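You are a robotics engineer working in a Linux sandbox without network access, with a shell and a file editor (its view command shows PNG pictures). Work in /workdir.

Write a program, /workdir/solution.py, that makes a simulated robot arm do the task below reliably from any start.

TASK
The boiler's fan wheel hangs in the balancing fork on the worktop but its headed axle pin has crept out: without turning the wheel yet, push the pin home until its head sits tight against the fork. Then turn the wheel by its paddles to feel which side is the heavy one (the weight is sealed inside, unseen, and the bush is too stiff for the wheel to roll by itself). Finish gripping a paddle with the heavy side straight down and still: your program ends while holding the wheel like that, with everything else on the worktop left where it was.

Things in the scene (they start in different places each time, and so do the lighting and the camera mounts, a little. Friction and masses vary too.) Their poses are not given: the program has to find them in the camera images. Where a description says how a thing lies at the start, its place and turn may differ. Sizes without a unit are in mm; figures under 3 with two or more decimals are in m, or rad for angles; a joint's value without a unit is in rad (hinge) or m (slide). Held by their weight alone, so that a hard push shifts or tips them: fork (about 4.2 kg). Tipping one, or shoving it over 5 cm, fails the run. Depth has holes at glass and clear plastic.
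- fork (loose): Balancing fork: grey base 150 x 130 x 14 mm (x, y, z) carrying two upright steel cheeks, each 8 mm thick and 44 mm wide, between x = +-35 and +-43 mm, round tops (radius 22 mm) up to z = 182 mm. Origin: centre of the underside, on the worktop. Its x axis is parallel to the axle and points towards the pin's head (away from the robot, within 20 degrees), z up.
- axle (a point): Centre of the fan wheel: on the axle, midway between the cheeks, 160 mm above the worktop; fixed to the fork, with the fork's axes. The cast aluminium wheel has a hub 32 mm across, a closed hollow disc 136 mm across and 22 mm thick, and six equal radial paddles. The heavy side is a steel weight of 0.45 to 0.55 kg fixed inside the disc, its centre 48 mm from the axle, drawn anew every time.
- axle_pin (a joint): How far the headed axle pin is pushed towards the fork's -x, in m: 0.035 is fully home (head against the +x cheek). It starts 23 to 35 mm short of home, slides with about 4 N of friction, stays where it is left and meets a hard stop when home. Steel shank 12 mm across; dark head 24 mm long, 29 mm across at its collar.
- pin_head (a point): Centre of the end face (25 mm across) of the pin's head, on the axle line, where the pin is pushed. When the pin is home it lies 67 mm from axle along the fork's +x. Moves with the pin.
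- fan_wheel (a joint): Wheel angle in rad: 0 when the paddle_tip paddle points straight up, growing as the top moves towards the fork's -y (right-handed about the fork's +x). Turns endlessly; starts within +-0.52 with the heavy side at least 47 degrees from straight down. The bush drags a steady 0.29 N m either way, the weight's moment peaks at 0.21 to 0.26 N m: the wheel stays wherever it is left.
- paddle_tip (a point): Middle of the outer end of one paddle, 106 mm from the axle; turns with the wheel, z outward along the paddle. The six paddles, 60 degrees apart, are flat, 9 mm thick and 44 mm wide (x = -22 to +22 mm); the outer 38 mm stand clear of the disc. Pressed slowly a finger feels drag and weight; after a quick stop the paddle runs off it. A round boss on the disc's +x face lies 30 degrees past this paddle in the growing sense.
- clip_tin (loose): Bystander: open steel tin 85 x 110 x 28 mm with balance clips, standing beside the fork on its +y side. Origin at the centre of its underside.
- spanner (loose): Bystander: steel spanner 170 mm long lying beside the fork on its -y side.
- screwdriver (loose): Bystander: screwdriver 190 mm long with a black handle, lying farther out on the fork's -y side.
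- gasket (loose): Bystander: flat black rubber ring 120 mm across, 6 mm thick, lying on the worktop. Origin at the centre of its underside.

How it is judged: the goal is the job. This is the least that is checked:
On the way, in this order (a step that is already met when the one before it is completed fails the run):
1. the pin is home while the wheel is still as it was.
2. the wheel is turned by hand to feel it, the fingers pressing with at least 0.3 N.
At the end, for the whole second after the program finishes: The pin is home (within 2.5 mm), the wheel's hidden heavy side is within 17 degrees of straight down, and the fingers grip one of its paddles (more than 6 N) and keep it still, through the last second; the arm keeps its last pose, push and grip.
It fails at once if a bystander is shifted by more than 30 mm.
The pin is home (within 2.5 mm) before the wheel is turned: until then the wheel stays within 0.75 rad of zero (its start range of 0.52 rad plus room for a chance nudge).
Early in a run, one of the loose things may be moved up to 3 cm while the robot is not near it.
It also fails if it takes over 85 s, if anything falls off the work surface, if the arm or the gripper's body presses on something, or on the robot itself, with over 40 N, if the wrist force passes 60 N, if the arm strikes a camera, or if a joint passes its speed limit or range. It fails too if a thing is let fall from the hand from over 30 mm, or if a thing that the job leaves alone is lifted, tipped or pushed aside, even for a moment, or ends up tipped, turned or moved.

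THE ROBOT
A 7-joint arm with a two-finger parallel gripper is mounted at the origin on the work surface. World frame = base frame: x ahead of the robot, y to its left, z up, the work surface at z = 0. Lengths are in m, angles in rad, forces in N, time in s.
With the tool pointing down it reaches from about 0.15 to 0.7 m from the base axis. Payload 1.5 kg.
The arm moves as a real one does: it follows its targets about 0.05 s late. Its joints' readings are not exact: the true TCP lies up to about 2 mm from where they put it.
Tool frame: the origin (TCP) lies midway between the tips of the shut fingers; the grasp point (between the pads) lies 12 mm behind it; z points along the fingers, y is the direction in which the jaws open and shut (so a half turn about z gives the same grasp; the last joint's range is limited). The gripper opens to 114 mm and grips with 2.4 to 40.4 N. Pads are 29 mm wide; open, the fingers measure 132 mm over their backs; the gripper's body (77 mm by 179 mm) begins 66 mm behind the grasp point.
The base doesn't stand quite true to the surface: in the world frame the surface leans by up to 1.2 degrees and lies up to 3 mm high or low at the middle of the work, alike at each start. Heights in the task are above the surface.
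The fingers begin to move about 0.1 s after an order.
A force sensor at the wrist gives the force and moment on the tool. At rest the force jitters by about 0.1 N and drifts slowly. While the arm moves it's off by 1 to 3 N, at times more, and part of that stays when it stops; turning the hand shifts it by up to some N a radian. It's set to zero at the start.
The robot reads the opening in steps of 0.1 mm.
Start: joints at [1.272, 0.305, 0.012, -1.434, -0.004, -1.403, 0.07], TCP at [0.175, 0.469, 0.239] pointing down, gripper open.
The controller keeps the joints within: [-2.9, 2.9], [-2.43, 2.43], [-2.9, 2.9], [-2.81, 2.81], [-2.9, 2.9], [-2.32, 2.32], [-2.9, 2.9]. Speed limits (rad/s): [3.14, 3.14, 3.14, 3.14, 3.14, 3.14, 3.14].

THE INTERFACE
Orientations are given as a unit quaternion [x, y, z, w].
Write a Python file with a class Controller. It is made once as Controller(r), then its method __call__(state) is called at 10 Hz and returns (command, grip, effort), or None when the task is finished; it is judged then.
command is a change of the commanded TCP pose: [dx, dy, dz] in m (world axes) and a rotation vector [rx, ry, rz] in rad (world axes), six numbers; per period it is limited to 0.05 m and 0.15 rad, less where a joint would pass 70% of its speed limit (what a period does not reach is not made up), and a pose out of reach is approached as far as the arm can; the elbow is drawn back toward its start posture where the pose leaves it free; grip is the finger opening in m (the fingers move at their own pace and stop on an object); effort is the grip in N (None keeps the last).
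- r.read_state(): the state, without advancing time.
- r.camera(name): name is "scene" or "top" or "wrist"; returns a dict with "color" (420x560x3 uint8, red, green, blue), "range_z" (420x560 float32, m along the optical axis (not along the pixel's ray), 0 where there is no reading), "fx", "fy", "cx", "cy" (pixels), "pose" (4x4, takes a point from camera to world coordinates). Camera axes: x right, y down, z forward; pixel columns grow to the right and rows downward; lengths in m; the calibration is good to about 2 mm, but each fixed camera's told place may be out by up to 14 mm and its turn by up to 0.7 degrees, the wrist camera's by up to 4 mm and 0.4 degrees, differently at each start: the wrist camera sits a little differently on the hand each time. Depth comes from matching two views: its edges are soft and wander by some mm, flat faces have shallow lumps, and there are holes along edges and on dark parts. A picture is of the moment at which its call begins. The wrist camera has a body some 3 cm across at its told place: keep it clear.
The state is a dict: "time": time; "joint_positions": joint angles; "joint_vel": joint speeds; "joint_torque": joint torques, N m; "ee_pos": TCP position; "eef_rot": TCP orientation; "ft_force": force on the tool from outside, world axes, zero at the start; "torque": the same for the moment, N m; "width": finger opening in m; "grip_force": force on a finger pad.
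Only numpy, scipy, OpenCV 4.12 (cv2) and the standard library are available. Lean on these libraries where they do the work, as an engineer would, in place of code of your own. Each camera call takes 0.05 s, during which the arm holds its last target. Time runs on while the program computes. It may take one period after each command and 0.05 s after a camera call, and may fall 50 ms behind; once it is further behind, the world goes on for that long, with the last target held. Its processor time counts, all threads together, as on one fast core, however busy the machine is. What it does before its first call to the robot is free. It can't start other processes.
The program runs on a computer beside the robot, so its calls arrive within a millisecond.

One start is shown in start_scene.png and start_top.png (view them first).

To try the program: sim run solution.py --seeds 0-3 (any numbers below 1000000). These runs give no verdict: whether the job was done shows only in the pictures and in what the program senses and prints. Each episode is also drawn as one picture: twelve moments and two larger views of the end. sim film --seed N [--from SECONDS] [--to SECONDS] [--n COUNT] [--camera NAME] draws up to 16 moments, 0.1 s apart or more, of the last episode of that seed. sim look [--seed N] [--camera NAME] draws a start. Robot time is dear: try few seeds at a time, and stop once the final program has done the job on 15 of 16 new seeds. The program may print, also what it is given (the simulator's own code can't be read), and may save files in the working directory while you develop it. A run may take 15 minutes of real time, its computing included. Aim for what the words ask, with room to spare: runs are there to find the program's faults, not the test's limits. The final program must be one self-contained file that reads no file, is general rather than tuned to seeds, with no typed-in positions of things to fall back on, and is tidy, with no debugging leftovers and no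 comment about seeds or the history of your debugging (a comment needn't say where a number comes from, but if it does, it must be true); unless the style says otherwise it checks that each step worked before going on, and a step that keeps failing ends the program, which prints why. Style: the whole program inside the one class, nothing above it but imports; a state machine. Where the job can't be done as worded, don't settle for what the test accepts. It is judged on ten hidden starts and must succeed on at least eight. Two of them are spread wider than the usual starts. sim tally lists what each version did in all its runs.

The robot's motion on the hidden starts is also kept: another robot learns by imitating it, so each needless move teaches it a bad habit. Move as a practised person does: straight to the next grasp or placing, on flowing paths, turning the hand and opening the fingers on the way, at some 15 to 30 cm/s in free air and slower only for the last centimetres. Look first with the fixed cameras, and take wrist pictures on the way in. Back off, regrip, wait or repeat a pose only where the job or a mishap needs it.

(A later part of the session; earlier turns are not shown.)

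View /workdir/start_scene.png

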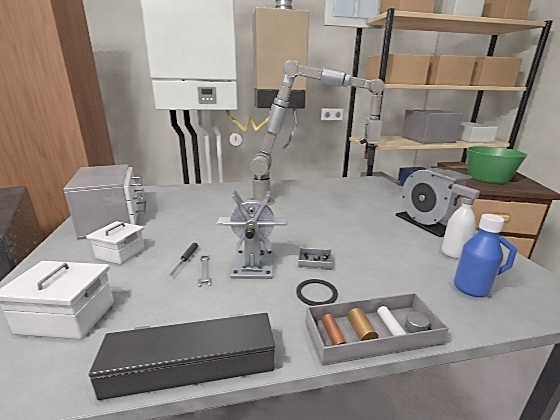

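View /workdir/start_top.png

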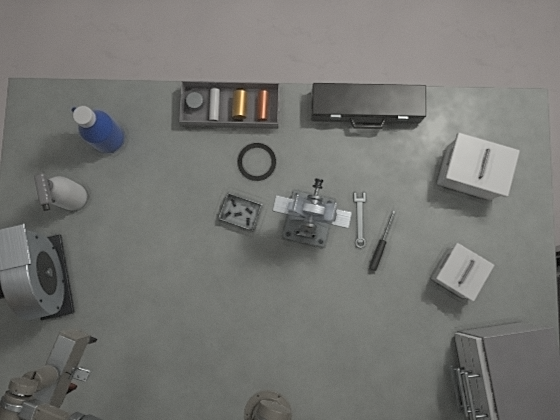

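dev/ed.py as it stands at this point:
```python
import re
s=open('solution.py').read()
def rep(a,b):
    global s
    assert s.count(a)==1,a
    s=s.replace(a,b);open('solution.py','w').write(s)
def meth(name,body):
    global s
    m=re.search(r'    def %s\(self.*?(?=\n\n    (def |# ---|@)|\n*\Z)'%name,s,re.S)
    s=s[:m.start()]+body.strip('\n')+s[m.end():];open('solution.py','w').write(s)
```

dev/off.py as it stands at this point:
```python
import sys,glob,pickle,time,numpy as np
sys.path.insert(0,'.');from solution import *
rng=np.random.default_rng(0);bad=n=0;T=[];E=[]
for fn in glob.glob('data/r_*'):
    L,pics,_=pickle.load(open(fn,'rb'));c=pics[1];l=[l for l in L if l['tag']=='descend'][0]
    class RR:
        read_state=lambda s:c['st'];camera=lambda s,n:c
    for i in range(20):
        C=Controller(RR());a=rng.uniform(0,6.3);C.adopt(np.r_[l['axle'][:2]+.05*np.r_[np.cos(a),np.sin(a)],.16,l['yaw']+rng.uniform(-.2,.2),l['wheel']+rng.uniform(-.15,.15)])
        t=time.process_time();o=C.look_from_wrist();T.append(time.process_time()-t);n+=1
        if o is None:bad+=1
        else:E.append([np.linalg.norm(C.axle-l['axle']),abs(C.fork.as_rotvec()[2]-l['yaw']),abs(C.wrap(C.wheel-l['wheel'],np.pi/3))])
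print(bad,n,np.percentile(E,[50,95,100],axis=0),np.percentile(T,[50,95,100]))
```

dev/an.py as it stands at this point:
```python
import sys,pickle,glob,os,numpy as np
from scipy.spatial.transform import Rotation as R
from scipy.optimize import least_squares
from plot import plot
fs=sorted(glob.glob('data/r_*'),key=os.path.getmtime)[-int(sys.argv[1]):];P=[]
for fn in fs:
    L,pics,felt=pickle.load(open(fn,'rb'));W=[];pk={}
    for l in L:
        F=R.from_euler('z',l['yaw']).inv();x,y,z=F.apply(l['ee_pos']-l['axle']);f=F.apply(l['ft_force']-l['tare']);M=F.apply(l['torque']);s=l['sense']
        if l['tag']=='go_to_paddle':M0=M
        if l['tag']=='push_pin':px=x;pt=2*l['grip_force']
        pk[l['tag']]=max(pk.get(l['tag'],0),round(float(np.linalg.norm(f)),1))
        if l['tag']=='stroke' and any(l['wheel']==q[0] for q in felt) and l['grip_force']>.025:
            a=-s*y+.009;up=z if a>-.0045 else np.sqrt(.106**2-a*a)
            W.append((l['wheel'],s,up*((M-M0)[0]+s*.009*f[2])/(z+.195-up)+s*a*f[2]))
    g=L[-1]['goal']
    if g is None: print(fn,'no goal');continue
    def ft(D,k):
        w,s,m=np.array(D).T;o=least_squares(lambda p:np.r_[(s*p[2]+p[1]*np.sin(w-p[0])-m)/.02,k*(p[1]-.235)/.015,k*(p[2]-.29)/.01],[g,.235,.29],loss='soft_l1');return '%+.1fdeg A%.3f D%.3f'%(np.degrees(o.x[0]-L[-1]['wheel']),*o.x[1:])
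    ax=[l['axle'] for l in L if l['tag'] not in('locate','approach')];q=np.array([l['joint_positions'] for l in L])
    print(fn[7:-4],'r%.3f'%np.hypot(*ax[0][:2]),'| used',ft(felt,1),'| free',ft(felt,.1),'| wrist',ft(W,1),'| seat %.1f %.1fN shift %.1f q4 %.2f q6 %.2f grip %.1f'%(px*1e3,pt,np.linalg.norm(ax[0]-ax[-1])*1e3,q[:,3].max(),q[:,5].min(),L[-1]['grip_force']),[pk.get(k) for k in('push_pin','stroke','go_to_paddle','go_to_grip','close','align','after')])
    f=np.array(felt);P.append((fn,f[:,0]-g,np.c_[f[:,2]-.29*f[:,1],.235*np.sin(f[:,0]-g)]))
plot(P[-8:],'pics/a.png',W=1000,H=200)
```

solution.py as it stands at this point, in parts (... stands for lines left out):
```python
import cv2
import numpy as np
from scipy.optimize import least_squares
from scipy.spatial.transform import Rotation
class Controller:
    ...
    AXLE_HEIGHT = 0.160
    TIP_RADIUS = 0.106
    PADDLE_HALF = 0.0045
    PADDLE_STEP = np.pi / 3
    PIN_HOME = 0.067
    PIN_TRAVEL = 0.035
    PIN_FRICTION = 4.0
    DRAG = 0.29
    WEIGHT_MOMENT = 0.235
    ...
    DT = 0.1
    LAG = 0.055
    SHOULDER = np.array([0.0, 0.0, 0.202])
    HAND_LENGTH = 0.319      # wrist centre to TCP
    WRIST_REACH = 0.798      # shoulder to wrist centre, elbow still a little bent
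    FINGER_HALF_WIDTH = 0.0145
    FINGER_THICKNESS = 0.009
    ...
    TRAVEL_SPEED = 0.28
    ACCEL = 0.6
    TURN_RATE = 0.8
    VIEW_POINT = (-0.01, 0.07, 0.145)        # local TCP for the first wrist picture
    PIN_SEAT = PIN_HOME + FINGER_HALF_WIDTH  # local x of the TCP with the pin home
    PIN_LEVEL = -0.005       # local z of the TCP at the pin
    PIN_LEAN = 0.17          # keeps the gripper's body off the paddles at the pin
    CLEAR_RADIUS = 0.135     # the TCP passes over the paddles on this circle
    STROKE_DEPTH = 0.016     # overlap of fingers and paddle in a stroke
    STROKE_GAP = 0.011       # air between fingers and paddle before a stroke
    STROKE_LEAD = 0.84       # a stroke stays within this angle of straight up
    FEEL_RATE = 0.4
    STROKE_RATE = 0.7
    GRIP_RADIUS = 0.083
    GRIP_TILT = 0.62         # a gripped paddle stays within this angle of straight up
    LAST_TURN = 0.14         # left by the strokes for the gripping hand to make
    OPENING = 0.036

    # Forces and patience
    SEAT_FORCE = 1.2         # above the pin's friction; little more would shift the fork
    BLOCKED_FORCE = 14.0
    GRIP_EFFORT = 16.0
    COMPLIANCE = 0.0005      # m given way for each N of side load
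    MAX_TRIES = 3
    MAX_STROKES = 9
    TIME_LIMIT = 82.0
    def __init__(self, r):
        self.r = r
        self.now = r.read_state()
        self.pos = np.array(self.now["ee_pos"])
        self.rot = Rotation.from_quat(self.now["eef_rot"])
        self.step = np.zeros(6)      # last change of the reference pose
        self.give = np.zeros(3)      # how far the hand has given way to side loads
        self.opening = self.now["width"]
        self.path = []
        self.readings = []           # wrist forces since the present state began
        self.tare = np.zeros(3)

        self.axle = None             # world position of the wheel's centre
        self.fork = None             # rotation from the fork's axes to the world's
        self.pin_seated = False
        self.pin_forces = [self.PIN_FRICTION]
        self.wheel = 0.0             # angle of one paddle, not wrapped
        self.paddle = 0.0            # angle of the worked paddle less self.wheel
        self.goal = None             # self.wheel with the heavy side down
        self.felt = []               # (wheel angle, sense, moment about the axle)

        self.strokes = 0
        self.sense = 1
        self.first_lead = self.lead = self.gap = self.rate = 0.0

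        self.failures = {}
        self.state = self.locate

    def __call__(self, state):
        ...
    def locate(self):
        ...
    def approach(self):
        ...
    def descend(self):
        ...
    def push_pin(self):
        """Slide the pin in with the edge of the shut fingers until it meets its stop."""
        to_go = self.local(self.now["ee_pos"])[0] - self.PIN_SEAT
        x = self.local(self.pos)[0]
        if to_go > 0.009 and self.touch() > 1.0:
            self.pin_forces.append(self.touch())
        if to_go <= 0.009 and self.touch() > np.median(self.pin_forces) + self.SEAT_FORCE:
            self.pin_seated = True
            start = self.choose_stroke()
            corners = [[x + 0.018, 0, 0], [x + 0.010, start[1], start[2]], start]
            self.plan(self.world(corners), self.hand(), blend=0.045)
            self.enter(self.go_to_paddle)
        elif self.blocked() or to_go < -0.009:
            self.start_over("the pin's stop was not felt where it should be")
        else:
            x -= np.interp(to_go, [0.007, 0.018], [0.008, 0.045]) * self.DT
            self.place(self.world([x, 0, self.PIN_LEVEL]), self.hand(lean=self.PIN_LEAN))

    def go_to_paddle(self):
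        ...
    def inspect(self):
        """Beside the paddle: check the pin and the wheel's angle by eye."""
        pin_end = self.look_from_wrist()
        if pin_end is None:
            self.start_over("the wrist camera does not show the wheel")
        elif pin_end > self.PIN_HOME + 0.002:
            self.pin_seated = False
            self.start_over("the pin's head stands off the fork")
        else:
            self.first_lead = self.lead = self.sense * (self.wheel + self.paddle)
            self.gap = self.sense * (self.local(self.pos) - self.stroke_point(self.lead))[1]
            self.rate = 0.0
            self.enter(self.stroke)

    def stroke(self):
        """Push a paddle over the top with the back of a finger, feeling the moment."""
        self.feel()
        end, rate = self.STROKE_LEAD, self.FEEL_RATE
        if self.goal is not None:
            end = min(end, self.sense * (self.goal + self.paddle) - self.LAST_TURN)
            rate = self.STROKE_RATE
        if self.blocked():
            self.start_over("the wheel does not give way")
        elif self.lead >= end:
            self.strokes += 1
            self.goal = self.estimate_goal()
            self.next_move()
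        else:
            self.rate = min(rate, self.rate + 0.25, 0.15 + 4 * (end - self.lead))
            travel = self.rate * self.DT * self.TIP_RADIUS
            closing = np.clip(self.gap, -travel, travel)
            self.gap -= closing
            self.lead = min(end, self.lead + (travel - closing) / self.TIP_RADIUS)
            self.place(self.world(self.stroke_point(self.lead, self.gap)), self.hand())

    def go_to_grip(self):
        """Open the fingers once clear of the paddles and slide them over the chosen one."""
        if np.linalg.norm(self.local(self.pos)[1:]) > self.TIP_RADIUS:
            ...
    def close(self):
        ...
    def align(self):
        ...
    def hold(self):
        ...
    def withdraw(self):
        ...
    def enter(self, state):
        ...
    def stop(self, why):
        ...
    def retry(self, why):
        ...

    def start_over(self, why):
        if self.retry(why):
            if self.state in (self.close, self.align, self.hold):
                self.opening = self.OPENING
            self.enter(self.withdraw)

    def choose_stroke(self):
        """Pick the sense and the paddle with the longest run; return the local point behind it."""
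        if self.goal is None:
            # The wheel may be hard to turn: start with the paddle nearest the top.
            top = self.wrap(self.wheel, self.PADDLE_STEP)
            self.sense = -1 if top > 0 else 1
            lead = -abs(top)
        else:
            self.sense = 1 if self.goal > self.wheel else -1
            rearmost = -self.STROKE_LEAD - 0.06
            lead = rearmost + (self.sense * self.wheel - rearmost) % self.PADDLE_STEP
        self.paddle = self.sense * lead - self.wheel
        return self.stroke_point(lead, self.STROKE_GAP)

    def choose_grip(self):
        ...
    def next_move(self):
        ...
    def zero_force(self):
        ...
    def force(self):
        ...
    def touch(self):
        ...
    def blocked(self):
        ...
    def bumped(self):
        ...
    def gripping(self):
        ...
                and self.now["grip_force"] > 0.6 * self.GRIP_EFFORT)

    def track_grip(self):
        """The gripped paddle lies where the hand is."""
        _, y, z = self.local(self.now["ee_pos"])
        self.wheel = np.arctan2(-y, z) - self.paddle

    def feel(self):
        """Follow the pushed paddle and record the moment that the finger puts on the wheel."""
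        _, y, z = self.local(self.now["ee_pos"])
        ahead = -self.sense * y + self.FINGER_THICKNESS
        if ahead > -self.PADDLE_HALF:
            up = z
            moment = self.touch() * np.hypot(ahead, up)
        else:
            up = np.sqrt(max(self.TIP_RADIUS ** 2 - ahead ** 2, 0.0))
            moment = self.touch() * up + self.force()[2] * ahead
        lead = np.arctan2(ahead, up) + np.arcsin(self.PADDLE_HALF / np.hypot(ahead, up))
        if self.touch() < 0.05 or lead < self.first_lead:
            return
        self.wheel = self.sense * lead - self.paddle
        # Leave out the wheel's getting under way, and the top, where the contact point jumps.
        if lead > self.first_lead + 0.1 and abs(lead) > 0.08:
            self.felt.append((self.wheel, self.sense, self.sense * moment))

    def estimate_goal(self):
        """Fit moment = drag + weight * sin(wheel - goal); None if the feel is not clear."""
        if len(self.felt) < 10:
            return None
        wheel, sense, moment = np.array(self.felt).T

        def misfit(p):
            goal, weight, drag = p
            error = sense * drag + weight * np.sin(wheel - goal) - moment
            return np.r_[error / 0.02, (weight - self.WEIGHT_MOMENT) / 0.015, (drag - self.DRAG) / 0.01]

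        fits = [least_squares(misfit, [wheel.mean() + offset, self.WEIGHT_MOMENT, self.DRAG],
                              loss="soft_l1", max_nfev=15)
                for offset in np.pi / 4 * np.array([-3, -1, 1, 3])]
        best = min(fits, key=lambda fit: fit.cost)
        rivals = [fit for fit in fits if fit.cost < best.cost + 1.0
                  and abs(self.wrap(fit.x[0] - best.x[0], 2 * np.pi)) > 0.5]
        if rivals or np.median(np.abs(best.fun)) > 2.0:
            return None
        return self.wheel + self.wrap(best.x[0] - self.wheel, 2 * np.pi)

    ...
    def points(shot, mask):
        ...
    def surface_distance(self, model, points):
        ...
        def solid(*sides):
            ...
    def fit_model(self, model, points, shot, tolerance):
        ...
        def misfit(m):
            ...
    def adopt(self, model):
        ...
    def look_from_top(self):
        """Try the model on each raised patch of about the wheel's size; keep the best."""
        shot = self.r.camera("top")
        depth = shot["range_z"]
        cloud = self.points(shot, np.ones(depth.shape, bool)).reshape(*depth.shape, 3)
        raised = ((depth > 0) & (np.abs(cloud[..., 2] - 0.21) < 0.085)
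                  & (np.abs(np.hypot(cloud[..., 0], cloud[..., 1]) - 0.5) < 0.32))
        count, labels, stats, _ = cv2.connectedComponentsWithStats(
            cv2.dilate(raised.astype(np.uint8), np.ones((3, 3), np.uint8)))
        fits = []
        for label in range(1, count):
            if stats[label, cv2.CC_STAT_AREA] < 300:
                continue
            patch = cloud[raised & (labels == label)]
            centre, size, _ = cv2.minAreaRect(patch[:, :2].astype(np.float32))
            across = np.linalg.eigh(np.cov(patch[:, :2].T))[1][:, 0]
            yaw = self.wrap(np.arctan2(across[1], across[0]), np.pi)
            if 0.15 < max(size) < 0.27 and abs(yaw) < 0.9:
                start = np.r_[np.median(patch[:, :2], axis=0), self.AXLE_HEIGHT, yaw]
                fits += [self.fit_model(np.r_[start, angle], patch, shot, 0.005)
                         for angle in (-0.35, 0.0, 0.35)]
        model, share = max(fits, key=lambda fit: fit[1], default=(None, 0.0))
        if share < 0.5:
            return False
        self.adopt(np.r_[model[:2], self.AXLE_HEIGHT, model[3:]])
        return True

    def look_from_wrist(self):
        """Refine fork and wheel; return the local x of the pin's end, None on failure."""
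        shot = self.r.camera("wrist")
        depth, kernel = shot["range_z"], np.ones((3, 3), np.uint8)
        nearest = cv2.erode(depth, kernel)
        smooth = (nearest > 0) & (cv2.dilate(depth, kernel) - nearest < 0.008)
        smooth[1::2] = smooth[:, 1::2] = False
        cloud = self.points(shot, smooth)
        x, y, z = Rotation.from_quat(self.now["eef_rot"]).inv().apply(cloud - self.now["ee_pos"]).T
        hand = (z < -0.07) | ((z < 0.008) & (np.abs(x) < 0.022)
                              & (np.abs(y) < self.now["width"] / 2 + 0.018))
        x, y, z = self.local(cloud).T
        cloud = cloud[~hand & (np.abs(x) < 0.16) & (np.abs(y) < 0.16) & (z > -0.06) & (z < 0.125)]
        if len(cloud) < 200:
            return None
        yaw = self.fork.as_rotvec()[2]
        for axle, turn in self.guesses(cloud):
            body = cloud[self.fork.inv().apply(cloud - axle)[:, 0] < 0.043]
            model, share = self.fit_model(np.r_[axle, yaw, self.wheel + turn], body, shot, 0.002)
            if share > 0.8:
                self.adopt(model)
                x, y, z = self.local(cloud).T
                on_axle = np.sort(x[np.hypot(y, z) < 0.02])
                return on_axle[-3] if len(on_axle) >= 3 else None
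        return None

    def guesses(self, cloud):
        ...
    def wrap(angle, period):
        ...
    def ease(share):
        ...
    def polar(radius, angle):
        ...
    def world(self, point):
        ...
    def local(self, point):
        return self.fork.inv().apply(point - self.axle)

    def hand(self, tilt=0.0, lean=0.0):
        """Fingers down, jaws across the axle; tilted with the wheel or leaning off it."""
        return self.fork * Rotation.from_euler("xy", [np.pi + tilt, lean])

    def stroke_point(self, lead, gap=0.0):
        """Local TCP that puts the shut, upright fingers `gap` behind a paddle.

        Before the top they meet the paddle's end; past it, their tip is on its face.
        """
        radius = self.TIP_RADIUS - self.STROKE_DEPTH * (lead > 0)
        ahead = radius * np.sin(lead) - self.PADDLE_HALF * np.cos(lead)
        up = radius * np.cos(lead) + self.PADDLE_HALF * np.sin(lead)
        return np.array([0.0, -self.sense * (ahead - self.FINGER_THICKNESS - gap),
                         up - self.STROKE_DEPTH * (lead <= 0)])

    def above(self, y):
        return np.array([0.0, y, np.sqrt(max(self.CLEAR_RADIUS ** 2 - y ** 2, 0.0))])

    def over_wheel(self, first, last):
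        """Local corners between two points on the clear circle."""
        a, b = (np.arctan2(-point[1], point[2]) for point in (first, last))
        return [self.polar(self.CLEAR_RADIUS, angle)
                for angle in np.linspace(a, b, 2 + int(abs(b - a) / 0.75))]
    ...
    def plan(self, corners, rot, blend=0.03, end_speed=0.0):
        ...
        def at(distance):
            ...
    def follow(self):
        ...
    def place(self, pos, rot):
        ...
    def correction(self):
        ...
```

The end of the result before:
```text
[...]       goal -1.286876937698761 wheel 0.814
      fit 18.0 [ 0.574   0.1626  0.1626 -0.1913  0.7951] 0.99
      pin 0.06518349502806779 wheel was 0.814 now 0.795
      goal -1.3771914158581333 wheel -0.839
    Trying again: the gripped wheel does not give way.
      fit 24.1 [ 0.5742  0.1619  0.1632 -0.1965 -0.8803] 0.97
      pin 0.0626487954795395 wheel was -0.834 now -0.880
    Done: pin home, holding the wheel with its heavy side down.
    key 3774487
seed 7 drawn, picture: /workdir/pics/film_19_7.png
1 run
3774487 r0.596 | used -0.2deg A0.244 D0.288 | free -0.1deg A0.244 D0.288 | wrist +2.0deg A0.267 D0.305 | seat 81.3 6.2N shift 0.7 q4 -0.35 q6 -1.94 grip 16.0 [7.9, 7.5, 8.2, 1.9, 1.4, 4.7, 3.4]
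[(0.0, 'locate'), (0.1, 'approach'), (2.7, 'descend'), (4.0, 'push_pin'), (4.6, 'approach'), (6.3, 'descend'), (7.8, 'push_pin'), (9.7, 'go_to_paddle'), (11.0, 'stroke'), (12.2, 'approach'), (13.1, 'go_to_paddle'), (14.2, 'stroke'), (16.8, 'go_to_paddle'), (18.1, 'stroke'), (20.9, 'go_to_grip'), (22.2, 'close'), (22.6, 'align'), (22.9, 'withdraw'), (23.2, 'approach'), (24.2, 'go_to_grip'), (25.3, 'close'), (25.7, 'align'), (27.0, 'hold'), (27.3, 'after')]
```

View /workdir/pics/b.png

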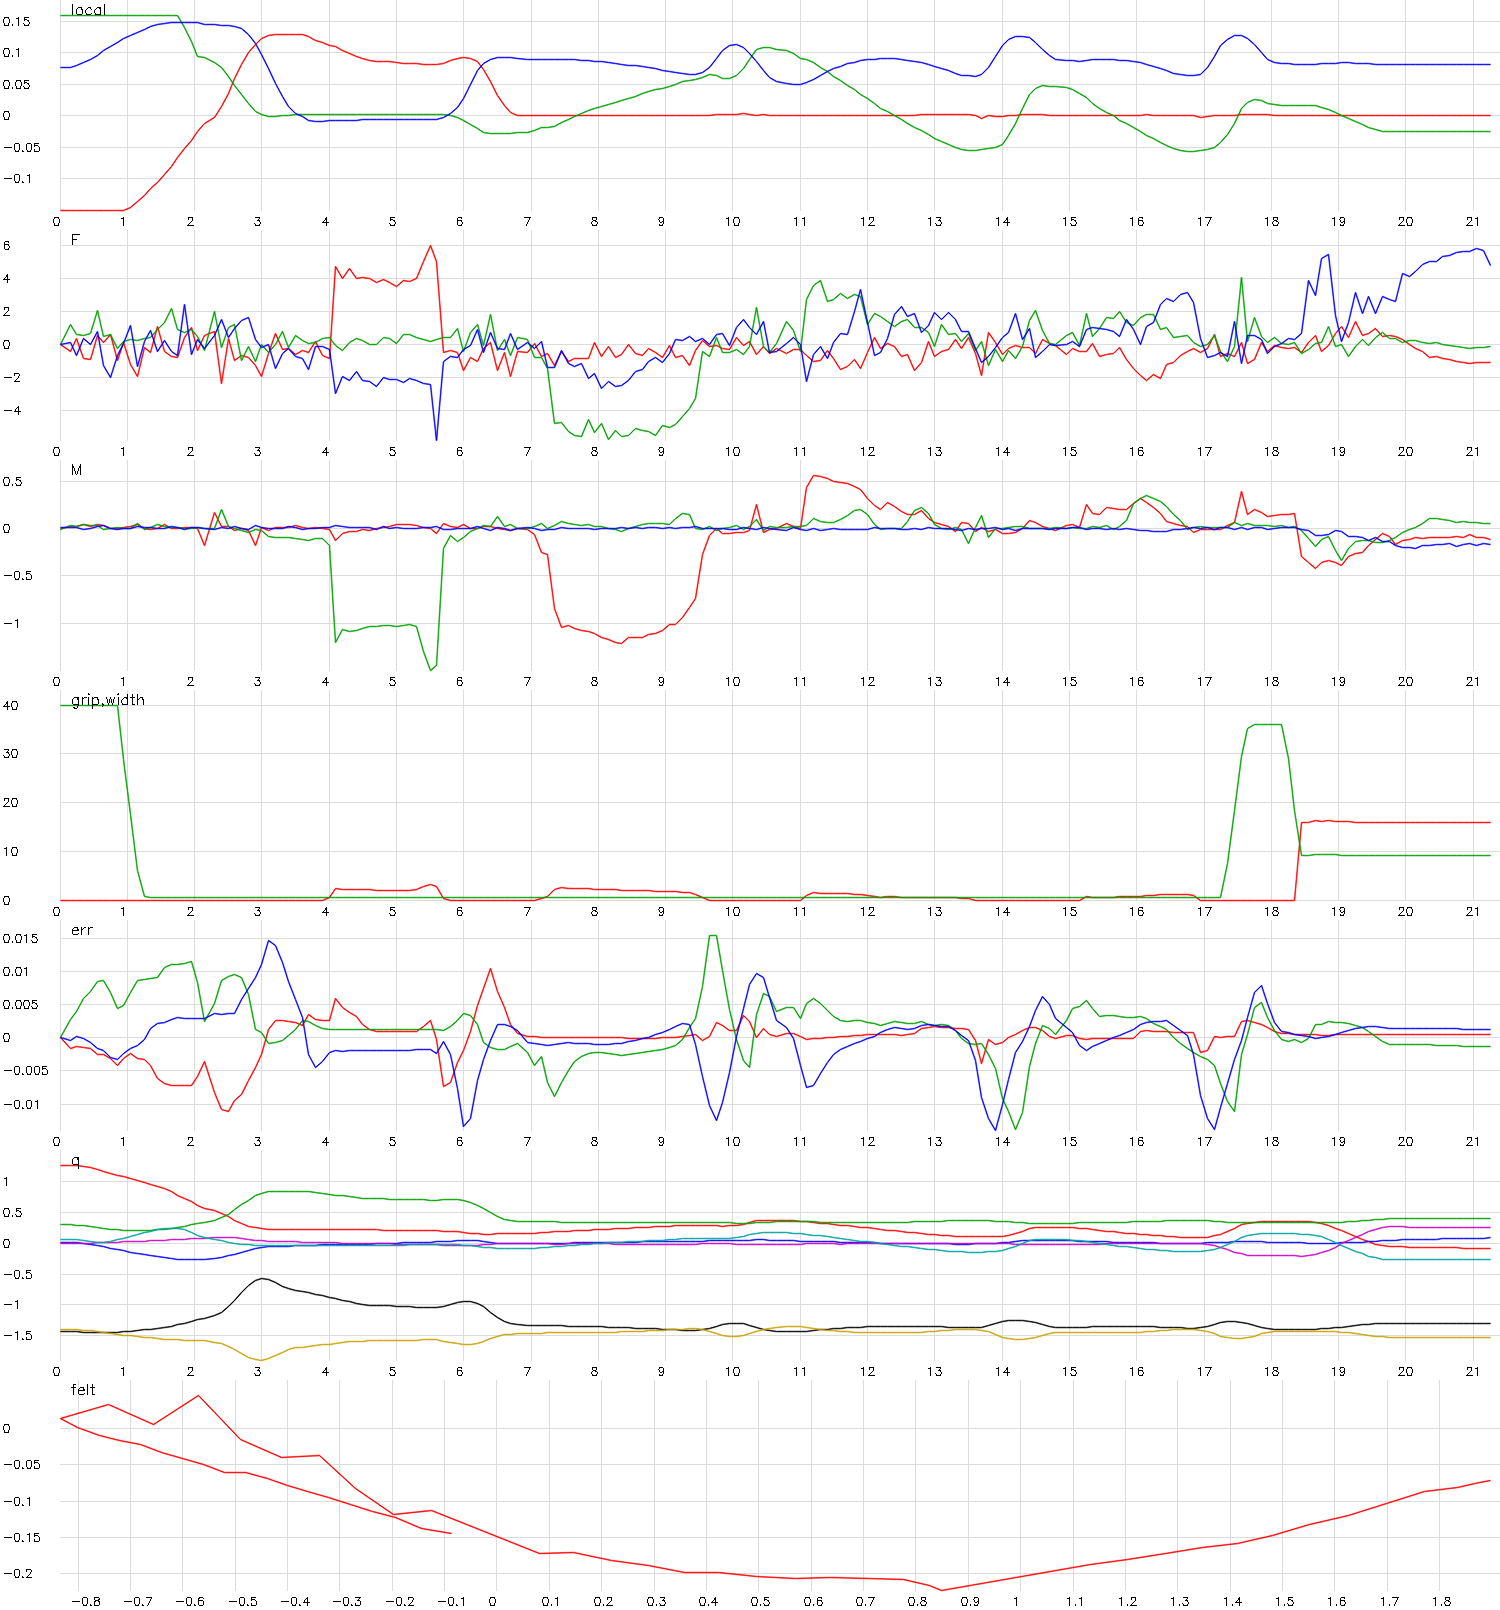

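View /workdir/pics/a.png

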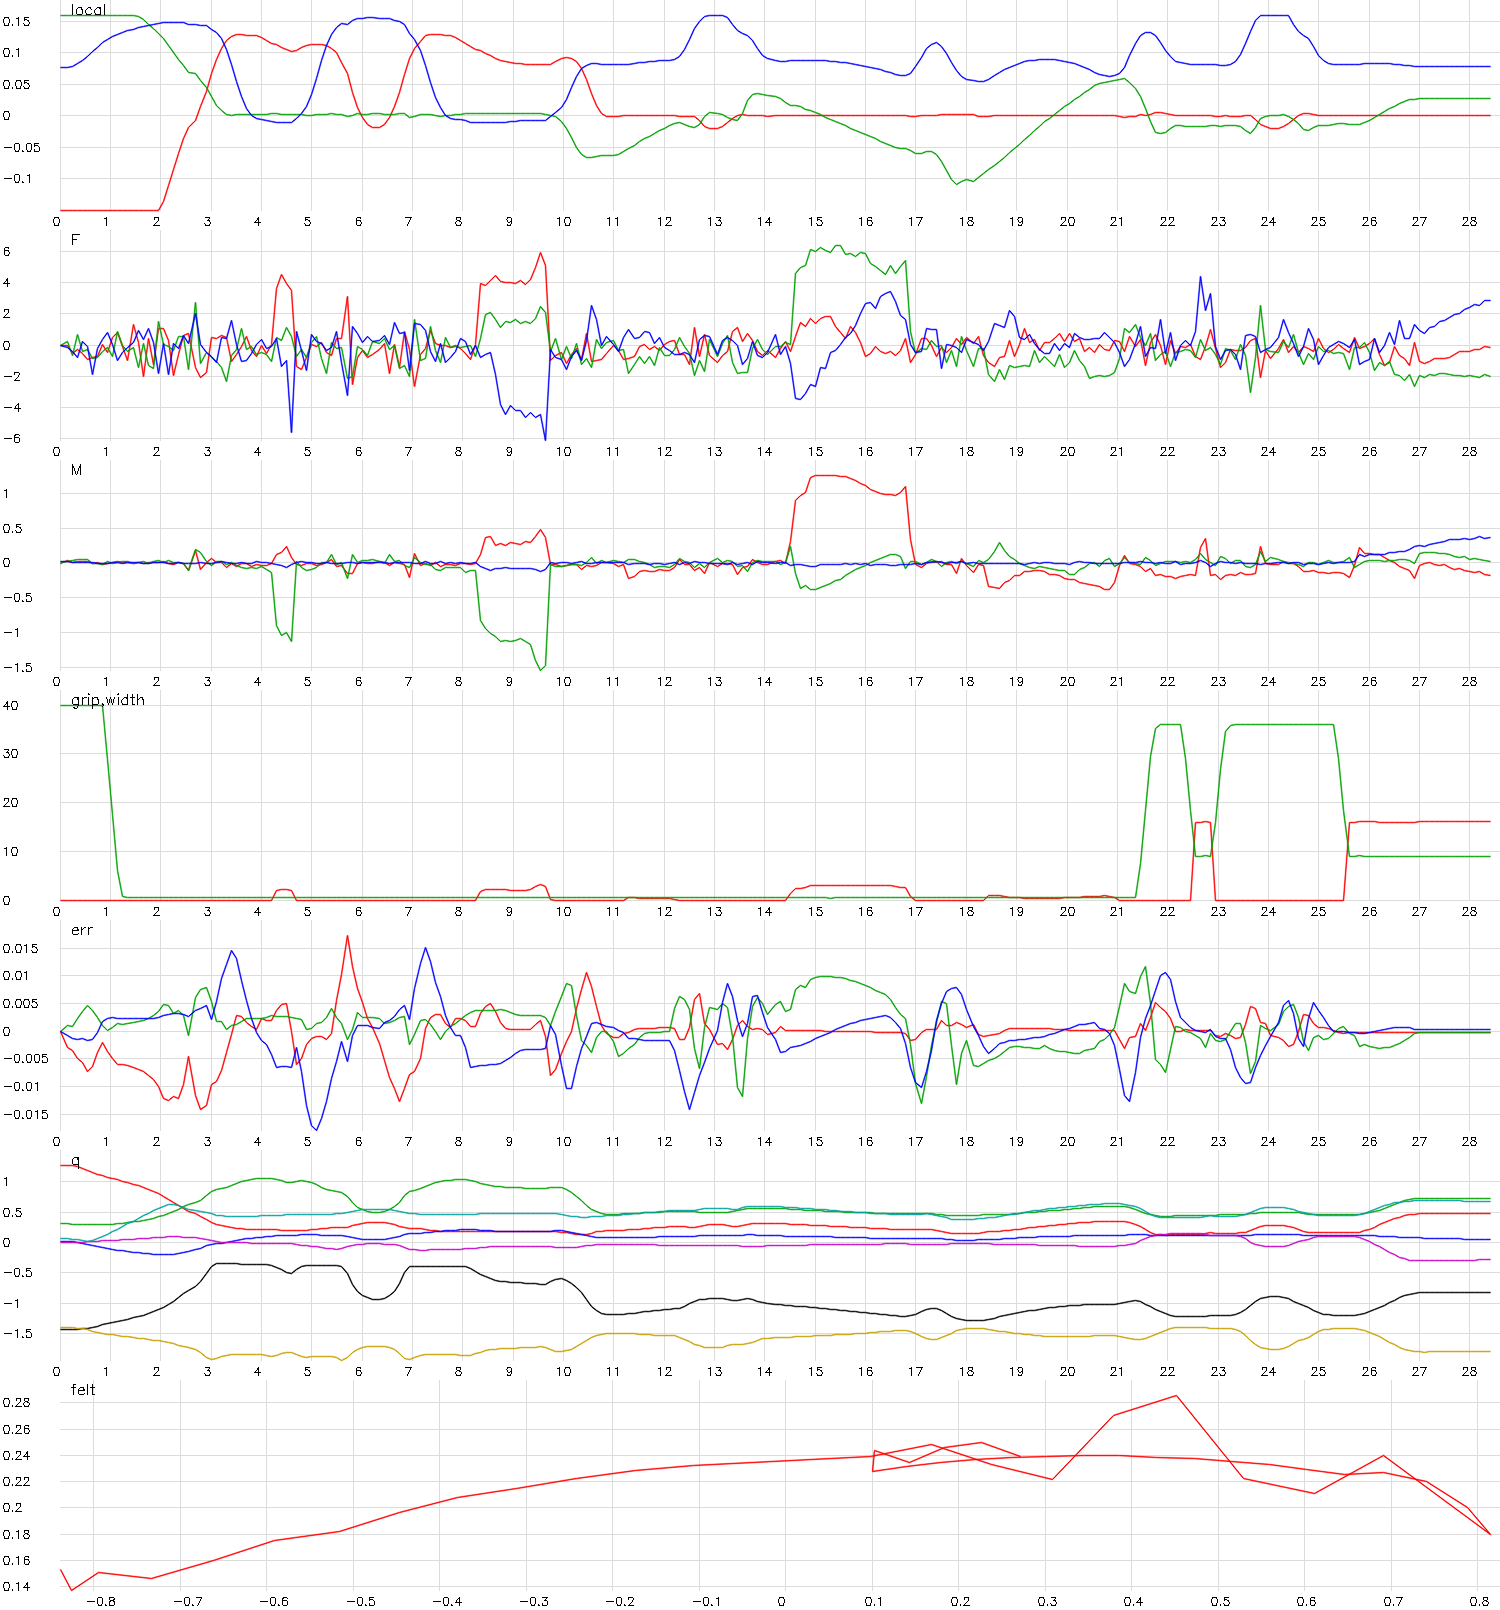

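```bash
cd /workdir; PYTHONPATH=dev python3 - <<'E'
from ed import *
rep("    STROKE_DEPTH = 0.016     # overlap of fingers and paddle in a stroke\n    STROKE_GAP = 0.011 ","    STROKE_DEPTH = 0.012     # overlap of fingers and paddle at the top of a stroke\n    STROKE_GAP = 0.013 ")
rep("FEEL_RATE = 0.4\n","FEEL_RATE = 0.45\n")
rep("""        self.sense = 1
        self.first_lead = self.lead = self.gap = self.rate = 0.0
""","""        self.sense = 1
        self.next_sense = None
        self.first_lead = self.last_lead = self.lead = self.gap = self.rate = 0.0
""")
rep("""        if to_go <= 0.009 and self.touch() > np.median(self.pin_forces) + self.SEAT_FORCE:
""","""        at_stop = to_go <= 0.009 and self.touch() > np.median(self.pin_forces) + self.SEAT_FORCE
        fork_giving = to_go < -0.009 and self.touch() > 1.0
        if at_stop or fork_giving:
""")
rep("""            self.gap = self.sense * (self.local""","""            self.last_lead = self.STROKE_LEAD
            if self.goal is not None:
                goal_lead = self.sense * (self.goal + self.paddle)
                self.last_lead = min(self.last_lead, goal_lead - self.LAST_TURN)
            self.gap = self.sense * (self.local""")
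meth('stroke','''
    def stroke(self):
        """Push a paddle over the top with the back of a finger, feeling the moment."""
        self.feel()
        if self.lifting_weight():
            self.last_lead = min(self.last_lead, self.lead + 0.04)
        if self.blocked():
            self.start_over("the wheel does not give way")
        elif self.lead >= self.last_lead:
            self.finish_stroke()
        else:
            self.rate = min(self.FEEL_RATE if self.goal is None else self.STROKE_RATE,
                            self.rate + 0.25, 0.15 + 4 * (self.last_lead - self.lead))
            travel = self.rate * self.DT * self.TIP_RADIUS
            closing = np.clip(self.gap, -travel, travel)
            self.gap -= closing
            self.lead = min(self.last_lead, self.lead + (travel - closing) / self.TIP_RADIUS)
            self.place(self.world(self.stroke_point(self.lead, self.gap)), self.hand())
''')
meth('choose_stroke','''
    def finish_stroke(self):
        if self.lifting_weight():
            # The other way is easier and shorter: feel the wheel that way instead.
            self.felt = []
            self.next_sense = -self.sense
        else:
            self.goal = self.estimate_goal()
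        self.strokes += 1
        self.next_move()

    def choose_stroke(self):
        """Pick the sense and the paddle with the longest run; return the local point behind it."""
        if self.goal is not None:
            self.next_sense = 1 if self.goal > self.wheel else -1
        elif self.next_sense is None:
            # Nothing is known yet: take the uppermost paddle over the top.
            self.next_sense = -1 if self.wrap(self.wheel, self.PADDLE_STEP) > 0 else 1
        self.sense = self.next_sense
        rearmost = -self.STROKE_LEAD - 0.06
        lead = rearmost + (self.sense * self.wheel - rearmost) % self.PADDLE_STEP
        self.paddle = self.sense * lead - self.wheel
        return self.stroke_point(lead, self.STROKE_GAP)
''')
meth('stroke_point','''
    def stroke_point(self, lead, gap=0.0):
        """Local TCP that puts the shut, upright fingers `gap` behind a paddle.

        Before the top they meet the paddle's end; past it, their tip is on its face.
        Their arc is a little flatter than the paddle's, so that friction cannot wedge them.
        """
        depth = self.STROKE_DEPTH + 0.006 * abs(lead)
        radius = self.TIP_RADIUS - depth * (lead > 0)
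        ahead = radius * np.sin(lead) - self.PADDLE_HALF * np.cos(lead)
        up = radius * np.cos(lead) + self.PADDLE_HALF * np.sin(lead)
        return np.array([0.0, -self.sense * (ahead - self.FINGER_THICKNESS - gap),
                         up - depth * (lead <= 0)])
''')
meth('feel','''
    def feel(self):
        """Follow the pushed paddle and record the moment that the finger puts on the wheel.

        The finger reading gives the normal force; the noisier wrist sensor adds the friction.
        """
        _, y, z = self.local(self.now["ee_pos"])
        ahead = -self.sense * y + self.FINGER_THICKNESS
        on_face = ahead > -self.PADDLE_HALF
        up = z if on_face else np.sqrt(max(self.TIP_RADIUS ** 2 - ahead ** 2, 0.0))
        radius = np.hypot(ahead, up)
        lead = np.arctan2(ahead, up) + np.arcsin(self.PADDLE_HALF / radius)
        if self.touch() < 0.05 or lead < self.first_lead:
            return
        self.wheel = self.sense * lead - self.paddle
        if on_face:
            friction = self.force() @ self.polar(1.0, self.sense * lead)
            moment, noise = self.touch() * radius - friction * self.PADDLE_HALF, 0.015
        else:
            moment, noise = self.touch() * up + self.force()[2] * ahead, 0.015 - 0.4 * ahead
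        # Leave out the wheel's getting under way, and the top, where the contact point jumps.
        if lead > self.first_lead + 0.1 and abs(lead) > 0.08:
            self.felt.append((self.wheel, self.sense, moment, noise))

    def lifting_weight(self):
        """Whether the first stroke set off clearly harder than the bush alone would make it."""
        if self.strokes > 0 or len(self.felt) < 2:
            return False
        return min(sample[2] for sample in self.felt[:2]) > self.DRAG + 0.35 * self.WEIGHT_MOMENT
''')
rep("# (wheel angle, sense, moment about the axle)","# (wheel angle, sense, moment needed, its uncertainty)")
rep('Fit moment = drag + weight * sin(wheel - goal); None if the feel is not clear.','Fit moment = drag + sense * weight * sin(wheel - goal); None if it is not clear.')
rep("len(self.felt) < 10","len(self.felt) < 8")
rep("wheel, sense, moment = np","wheel, sense, moment, noise = np")
rep("""            error = sense * drag + weight * np.sin(wheel - goal) - moment
            return np.r_[error / 0.02, (weight - self.WEIGHT_MOMENT) / 0.015, (drag - self.DRAG) / 0.01]
""","""            return np.r_[(drag + sense * weight * np.sin(wheel - goal) - moment) / noise,
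                         (weight - self.WEIGHT_MOMENT) / 0.015, (drag - self.DRAG) / 0.007]
""")
rep("""        for axle, turn in self.guesses(cloud):""","""        fits = []
        for axle, turn in self.guesses(cloud):""")
rep("""            model, share = self.fit_model(np.r_[axle, yaw, self.wheel + turn], body, shot, 0.002)
            if share > 0.8:
                self.adopt(model)
                x, y, z = self.local(cloud).T
                on_axle = np.sort(x[np.hypot(y, z) < 0.02])
                return on_axle[-3] if len(on_axle) >= 3 else None
        return None
""","""            if len(body) >= 100:
                fits.append(self.fit_model(np.r_[axle, yaw, self.wheel + turn], body, shot, 0.002))
                if fits[-1][1] > 0.94:
                    break
        model, share = max(fits, key=lambda fit: fit[1], default=(None, 0.0))
        if share < 0.8:
            return None
        self.adopt(model)
        x, y, z = self.local(cloud).T
        on_axle = np.sort(x[np.hypot(y, z) < 0.02])
        return on_axle[-3] if len(on_axle) >= 3 else None
""")
rep("centre, size, _ = cv2.minAreaRect(patch[:, :2].astype(np.float32))","size = cv2.minAreaRect(patch[:, :2].astype(np.float32))[1]")
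rep("        if share < 0.5:","        if share < 0.45:")
rep("""        elif pin_end > self.PIN_HOME + 0.002:""","""        elif pin_end > self.PIN_HOME + 0.001:""")
E
python3 - <<'E'
s=open('/workdir/dev/an.py').read()
s=s.replace(";W=[];pk={}",";W=[];pk={};felt=[(a,b,b*c) for a,b,c,d in felt]")
open('/workdir/dev/an.py','w').write(s)
E
OMP_NUM_THREADS=1 python3 dev/off.py; cat solution.py dev/wrap.py > dev/run.py; sim run dev/run.py --seeds 9-13 | grep -v "drawn"; python3 dev/an.py 5
```

View /workdir/pics/a.png

```text
0 180 [[0.0001443  0.00142622 0.00029977]
 [0.00043719 0.00966182 0.00152728]
 [0.00121075 0.01590754 0.00505885]] [0.02847095 0.06091727 0.13085517]
seed 9: ran (18.95 s, 0.05 s of it while the program computed)
  peaks (forces smoothed over 0.04 s; joint_speed as a share of its limit): {'wrist_N': 6.47, 'joint_speed': 0.36}
  printed:
      fit 0.0 [ 0.5038 -0.0277  0.162   0.0979 -0.6068] 0.72
      fit 0.0 [ 0.5044 -0.0272  0.1634  0.1107  0.4253] 0.67
      fit 0.0 [ 0.5037 -0.0275  0.162   0.0966  0.4409] 0.72
      fit 2.5 [ 0.4867 -0.0336  0.1631  0.1977  0.4386] 0.98
      pin 0.09088586453278075 wheel was 0.440 now 0.439
      fit 7.2 [ 0.4868 -0.0329  0.1632  0.1946  0.439 ] 0.99
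      pin 0.06502997252381447 wheel was 0.439 now 0.439
      fit 9.8 [ 0.4865 -0.0337  0.1633  0.1925  0.1609] 0.99
      pin 0.06554963277359831 wheel was 0.175 now 0.161
      goal 1.853094646794664 wheel 1.896
    Done: pin home, holding the wheel with its heavy side down.
    key 4025312
seed 10: ran (19.7 s)
  peaks (forces smoothed over 0.04 s; joint_speed as a share of its limit): {'wrist_N': 8.58, 'joint_speed': 0.58}
  printed:
      fit 0.0 [ 0.5536 -0.0855  0.1557 -0.2374 -0.3739] 0.68
      fit 0.0 [ 0.5536 -0.086   0.1559 -0.2027 -0.3643] 0.67
      fit 0.0 [ 0.5539 -0.0844  0.1563 -0.2665  0.668 ] 0.67
      fit 2.9 [ 0.5566 -0.0866  0.1606 -0.2464 -0.3782] 0.98
      pin 0.09114514002620933 wheel was -0.374 now -0.378
      fit 7.2 [ 0.5563 -0.0864  0.1604 -0.2466 -0.3783] 0.98
      pin 0.06437124229708778 wheel was -0.378 now -0.378
      goal 2.52317568284479 wheel 0.824
      fit 11.7 [ 0.5561 -0.0866  0.1606 -0.2479  0.8343] 1.0
      pin 0.06449779804309302 wheel was 0.824 now 0.834
      goal 2.4901256279325574 wheel 1.873
    Done: pin home, holding the wheel with its heavy side down.
    key 4245534
seed 11: ran (16.75 s)
  peaks (forces smoothed over 0.04 s; joint_speed as a share of its limit): {'wrist_N': 7.76, 'joint_speed': 0.64}
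  printed:
      fit 0.0 [ 0.5838  0.0511  0.1606 -0.2269 -0.5956] 0.68
      fit 0.0 [ 0.5841  0.0504  0.1601 -0.2336  0.4216] 0.67
      fit 0.0 [ 0.584   0.0514  0.1602 -0.2278  0.4465] 0.68
      fit 2.8 [ 0.5946  0.0464  0.1602 -0.3294  0.4361] 0.99
      pin 0.09677306925919346 wheel was 0.452 now 0.436
      fit 7.1 [ 0.5947  0.0472  0.1594 -0.3222  0.4337] 0.99
      pin 0.06531631951824932 wheel was 0.436 now 0.434
      goal -1.594050703505355 wheel -0.860
    Done: pin home, holding the wheel with its heavy side down.
    key 3897661
seed 12: ran (19.8 s)
  peaks (forces smoothed over 0.04 s; joint_speed as a share of its limit): {'wrist_N': 7.78, 'joint_speed': 0.52}
  printed:
      fit 0.0 [ 0.5664  0.1336  0.1523 -0.3443 -0.2947] 0.71
      fit 0.0 [ 0.5664  0.1336  0.1527 -0.3432 -0.2772] 0.72
      fit 0.0 [ 0.5668  0.1353  0.1544 -0.3462  0.7257] 0.62
      fit 2.8 [ 0.5625  0.125   0.1632 -0.2234 -0.2811] 0.97
      pin 0.0950568852331834 wheel was -0.277 now -0.281
      fit 7.4 [ 0.5626  0.1251  0.1633 -0.2205 -0.283 ] 0.98
      pin 0.06390762225198696 wheel was -0.281 now -0.283
      goal 2.595473752812368 wheel 0.848
      fit 11.7 [ 0.5624  0.1252  0.1636 -0.2255  0.8453] 1.0
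      pin 0.06371672094243562 wheel was 0.848 now 0.845
      goal 2.555710406043809 wheel 1.899
    Done: pin home, holding the wheel with its heavy side down.
    key 4022863
seed 13: ran (21.75 s)
  peaks (forces smoothed over 0.04 s; joint_speed as a share of its limit): {'wrist_N': 7.88, 'joint_speed': 0.27}
  printed:
      fit 0.0 [ 0.4842  0.1268  0.1748 -0.1095 -0.5744] 0.65
      fit 0.0 [ 0.4837  0.1302  0.1762 -0.0997  0.4602] 0.62
      fit 0.0 [ 0.4842  0.1272  0.1748 -0.1104  0.4712] 0.66
      fit 2.5 [ 0.4694  0.115   0.165  -0.171   0.4615] 0.99
      pin 0.09780153884784278 wheel was 0.471 now 0.461
      fit 7.2 [ 0.4698  0.1153  0.1643 -0.1648  0.4598] 0.98
      pin 0.06507512264260573 wheel was 0.461 now 0.460
      fit 9.7 [ 0.4693  0.1151  0.1651 -0.1717  0.2242] 0.99
      pin 0.06510081640027049 wheel was 0.228 now 0.224
      goal 2.7600854344097945 wheel 1.888
      fit 15.1 [ 0.4695  0.1148  0.165  -0.1696  1.8893] 1.0
      pin 0.06512894963692664 wheel was 1.888 now 1.889
      goal 2.752880717082175 wheel 2.623
    Done: pin home, holding the wheel with its heavy side down.
    key 4213278
5 run
3897661 r0.596 | used +0.3deg A0.219 D0.295 | free +0.7deg A0.204 D0.282 | wrist +4.3deg A0.218 D0.295 | seat 83.7 6.2N shift 1.1 q4 -0.35 q6 -1.95 grip 16.0 [6.8, 2.8, 8.4, 1.8, 3.7, 5.1, 5.1]
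4245534 r0.563 | used -0.3deg A0.243 D0.290 | free -0.6deg A0.259 D0.303 | wrist -4.5deg A0.247 D0.296 | seat 81.9 6.4N shift 0.5 q4 -0.35 q6 -1.97 grip 16.1 [7.2, 3.0, 8.0, 3.0, 3.3, 7.2, 9.0]
4025312 r0.488 | used -0.4deg A0.248 D0.283 | free -10.8deg A0.225 D0.238 | wrist -3.1deg A0.256 D0.284 | seat 80.2 6.2N shift 0.3 q4 -0.78 q6 -1.78 grip 16.0 [6.8, 5.9, 7.1, 3.4, 1.3, 2.7, 3.5]
4022863 r0.576 | used +0.4deg A0.221 D0.296 | free +0.3deg A0.221 D0.297 | wrist -3.1deg A0.237 D0.293 | seat 79.4 5.9N shift 0.5 q4 -0.35 q6 -1.96 grip 16.0 [7.6, 3.0, 8.6, 1.9, 1.6, 3.4, 1.8]
4213278 r0.483 | used +1.6deg A0.212 D0.292 | free +0.6deg A0.200 D0.283 | wrist +3.9deg A0.209 D0.295 | seat 80.4 6.3N shift 0.3 q4 -0.82 q6 -1.83 grip 16.1 [7.5, 5.7, 8.2, 3.1, 1.2, 4.0, 7.9]
```

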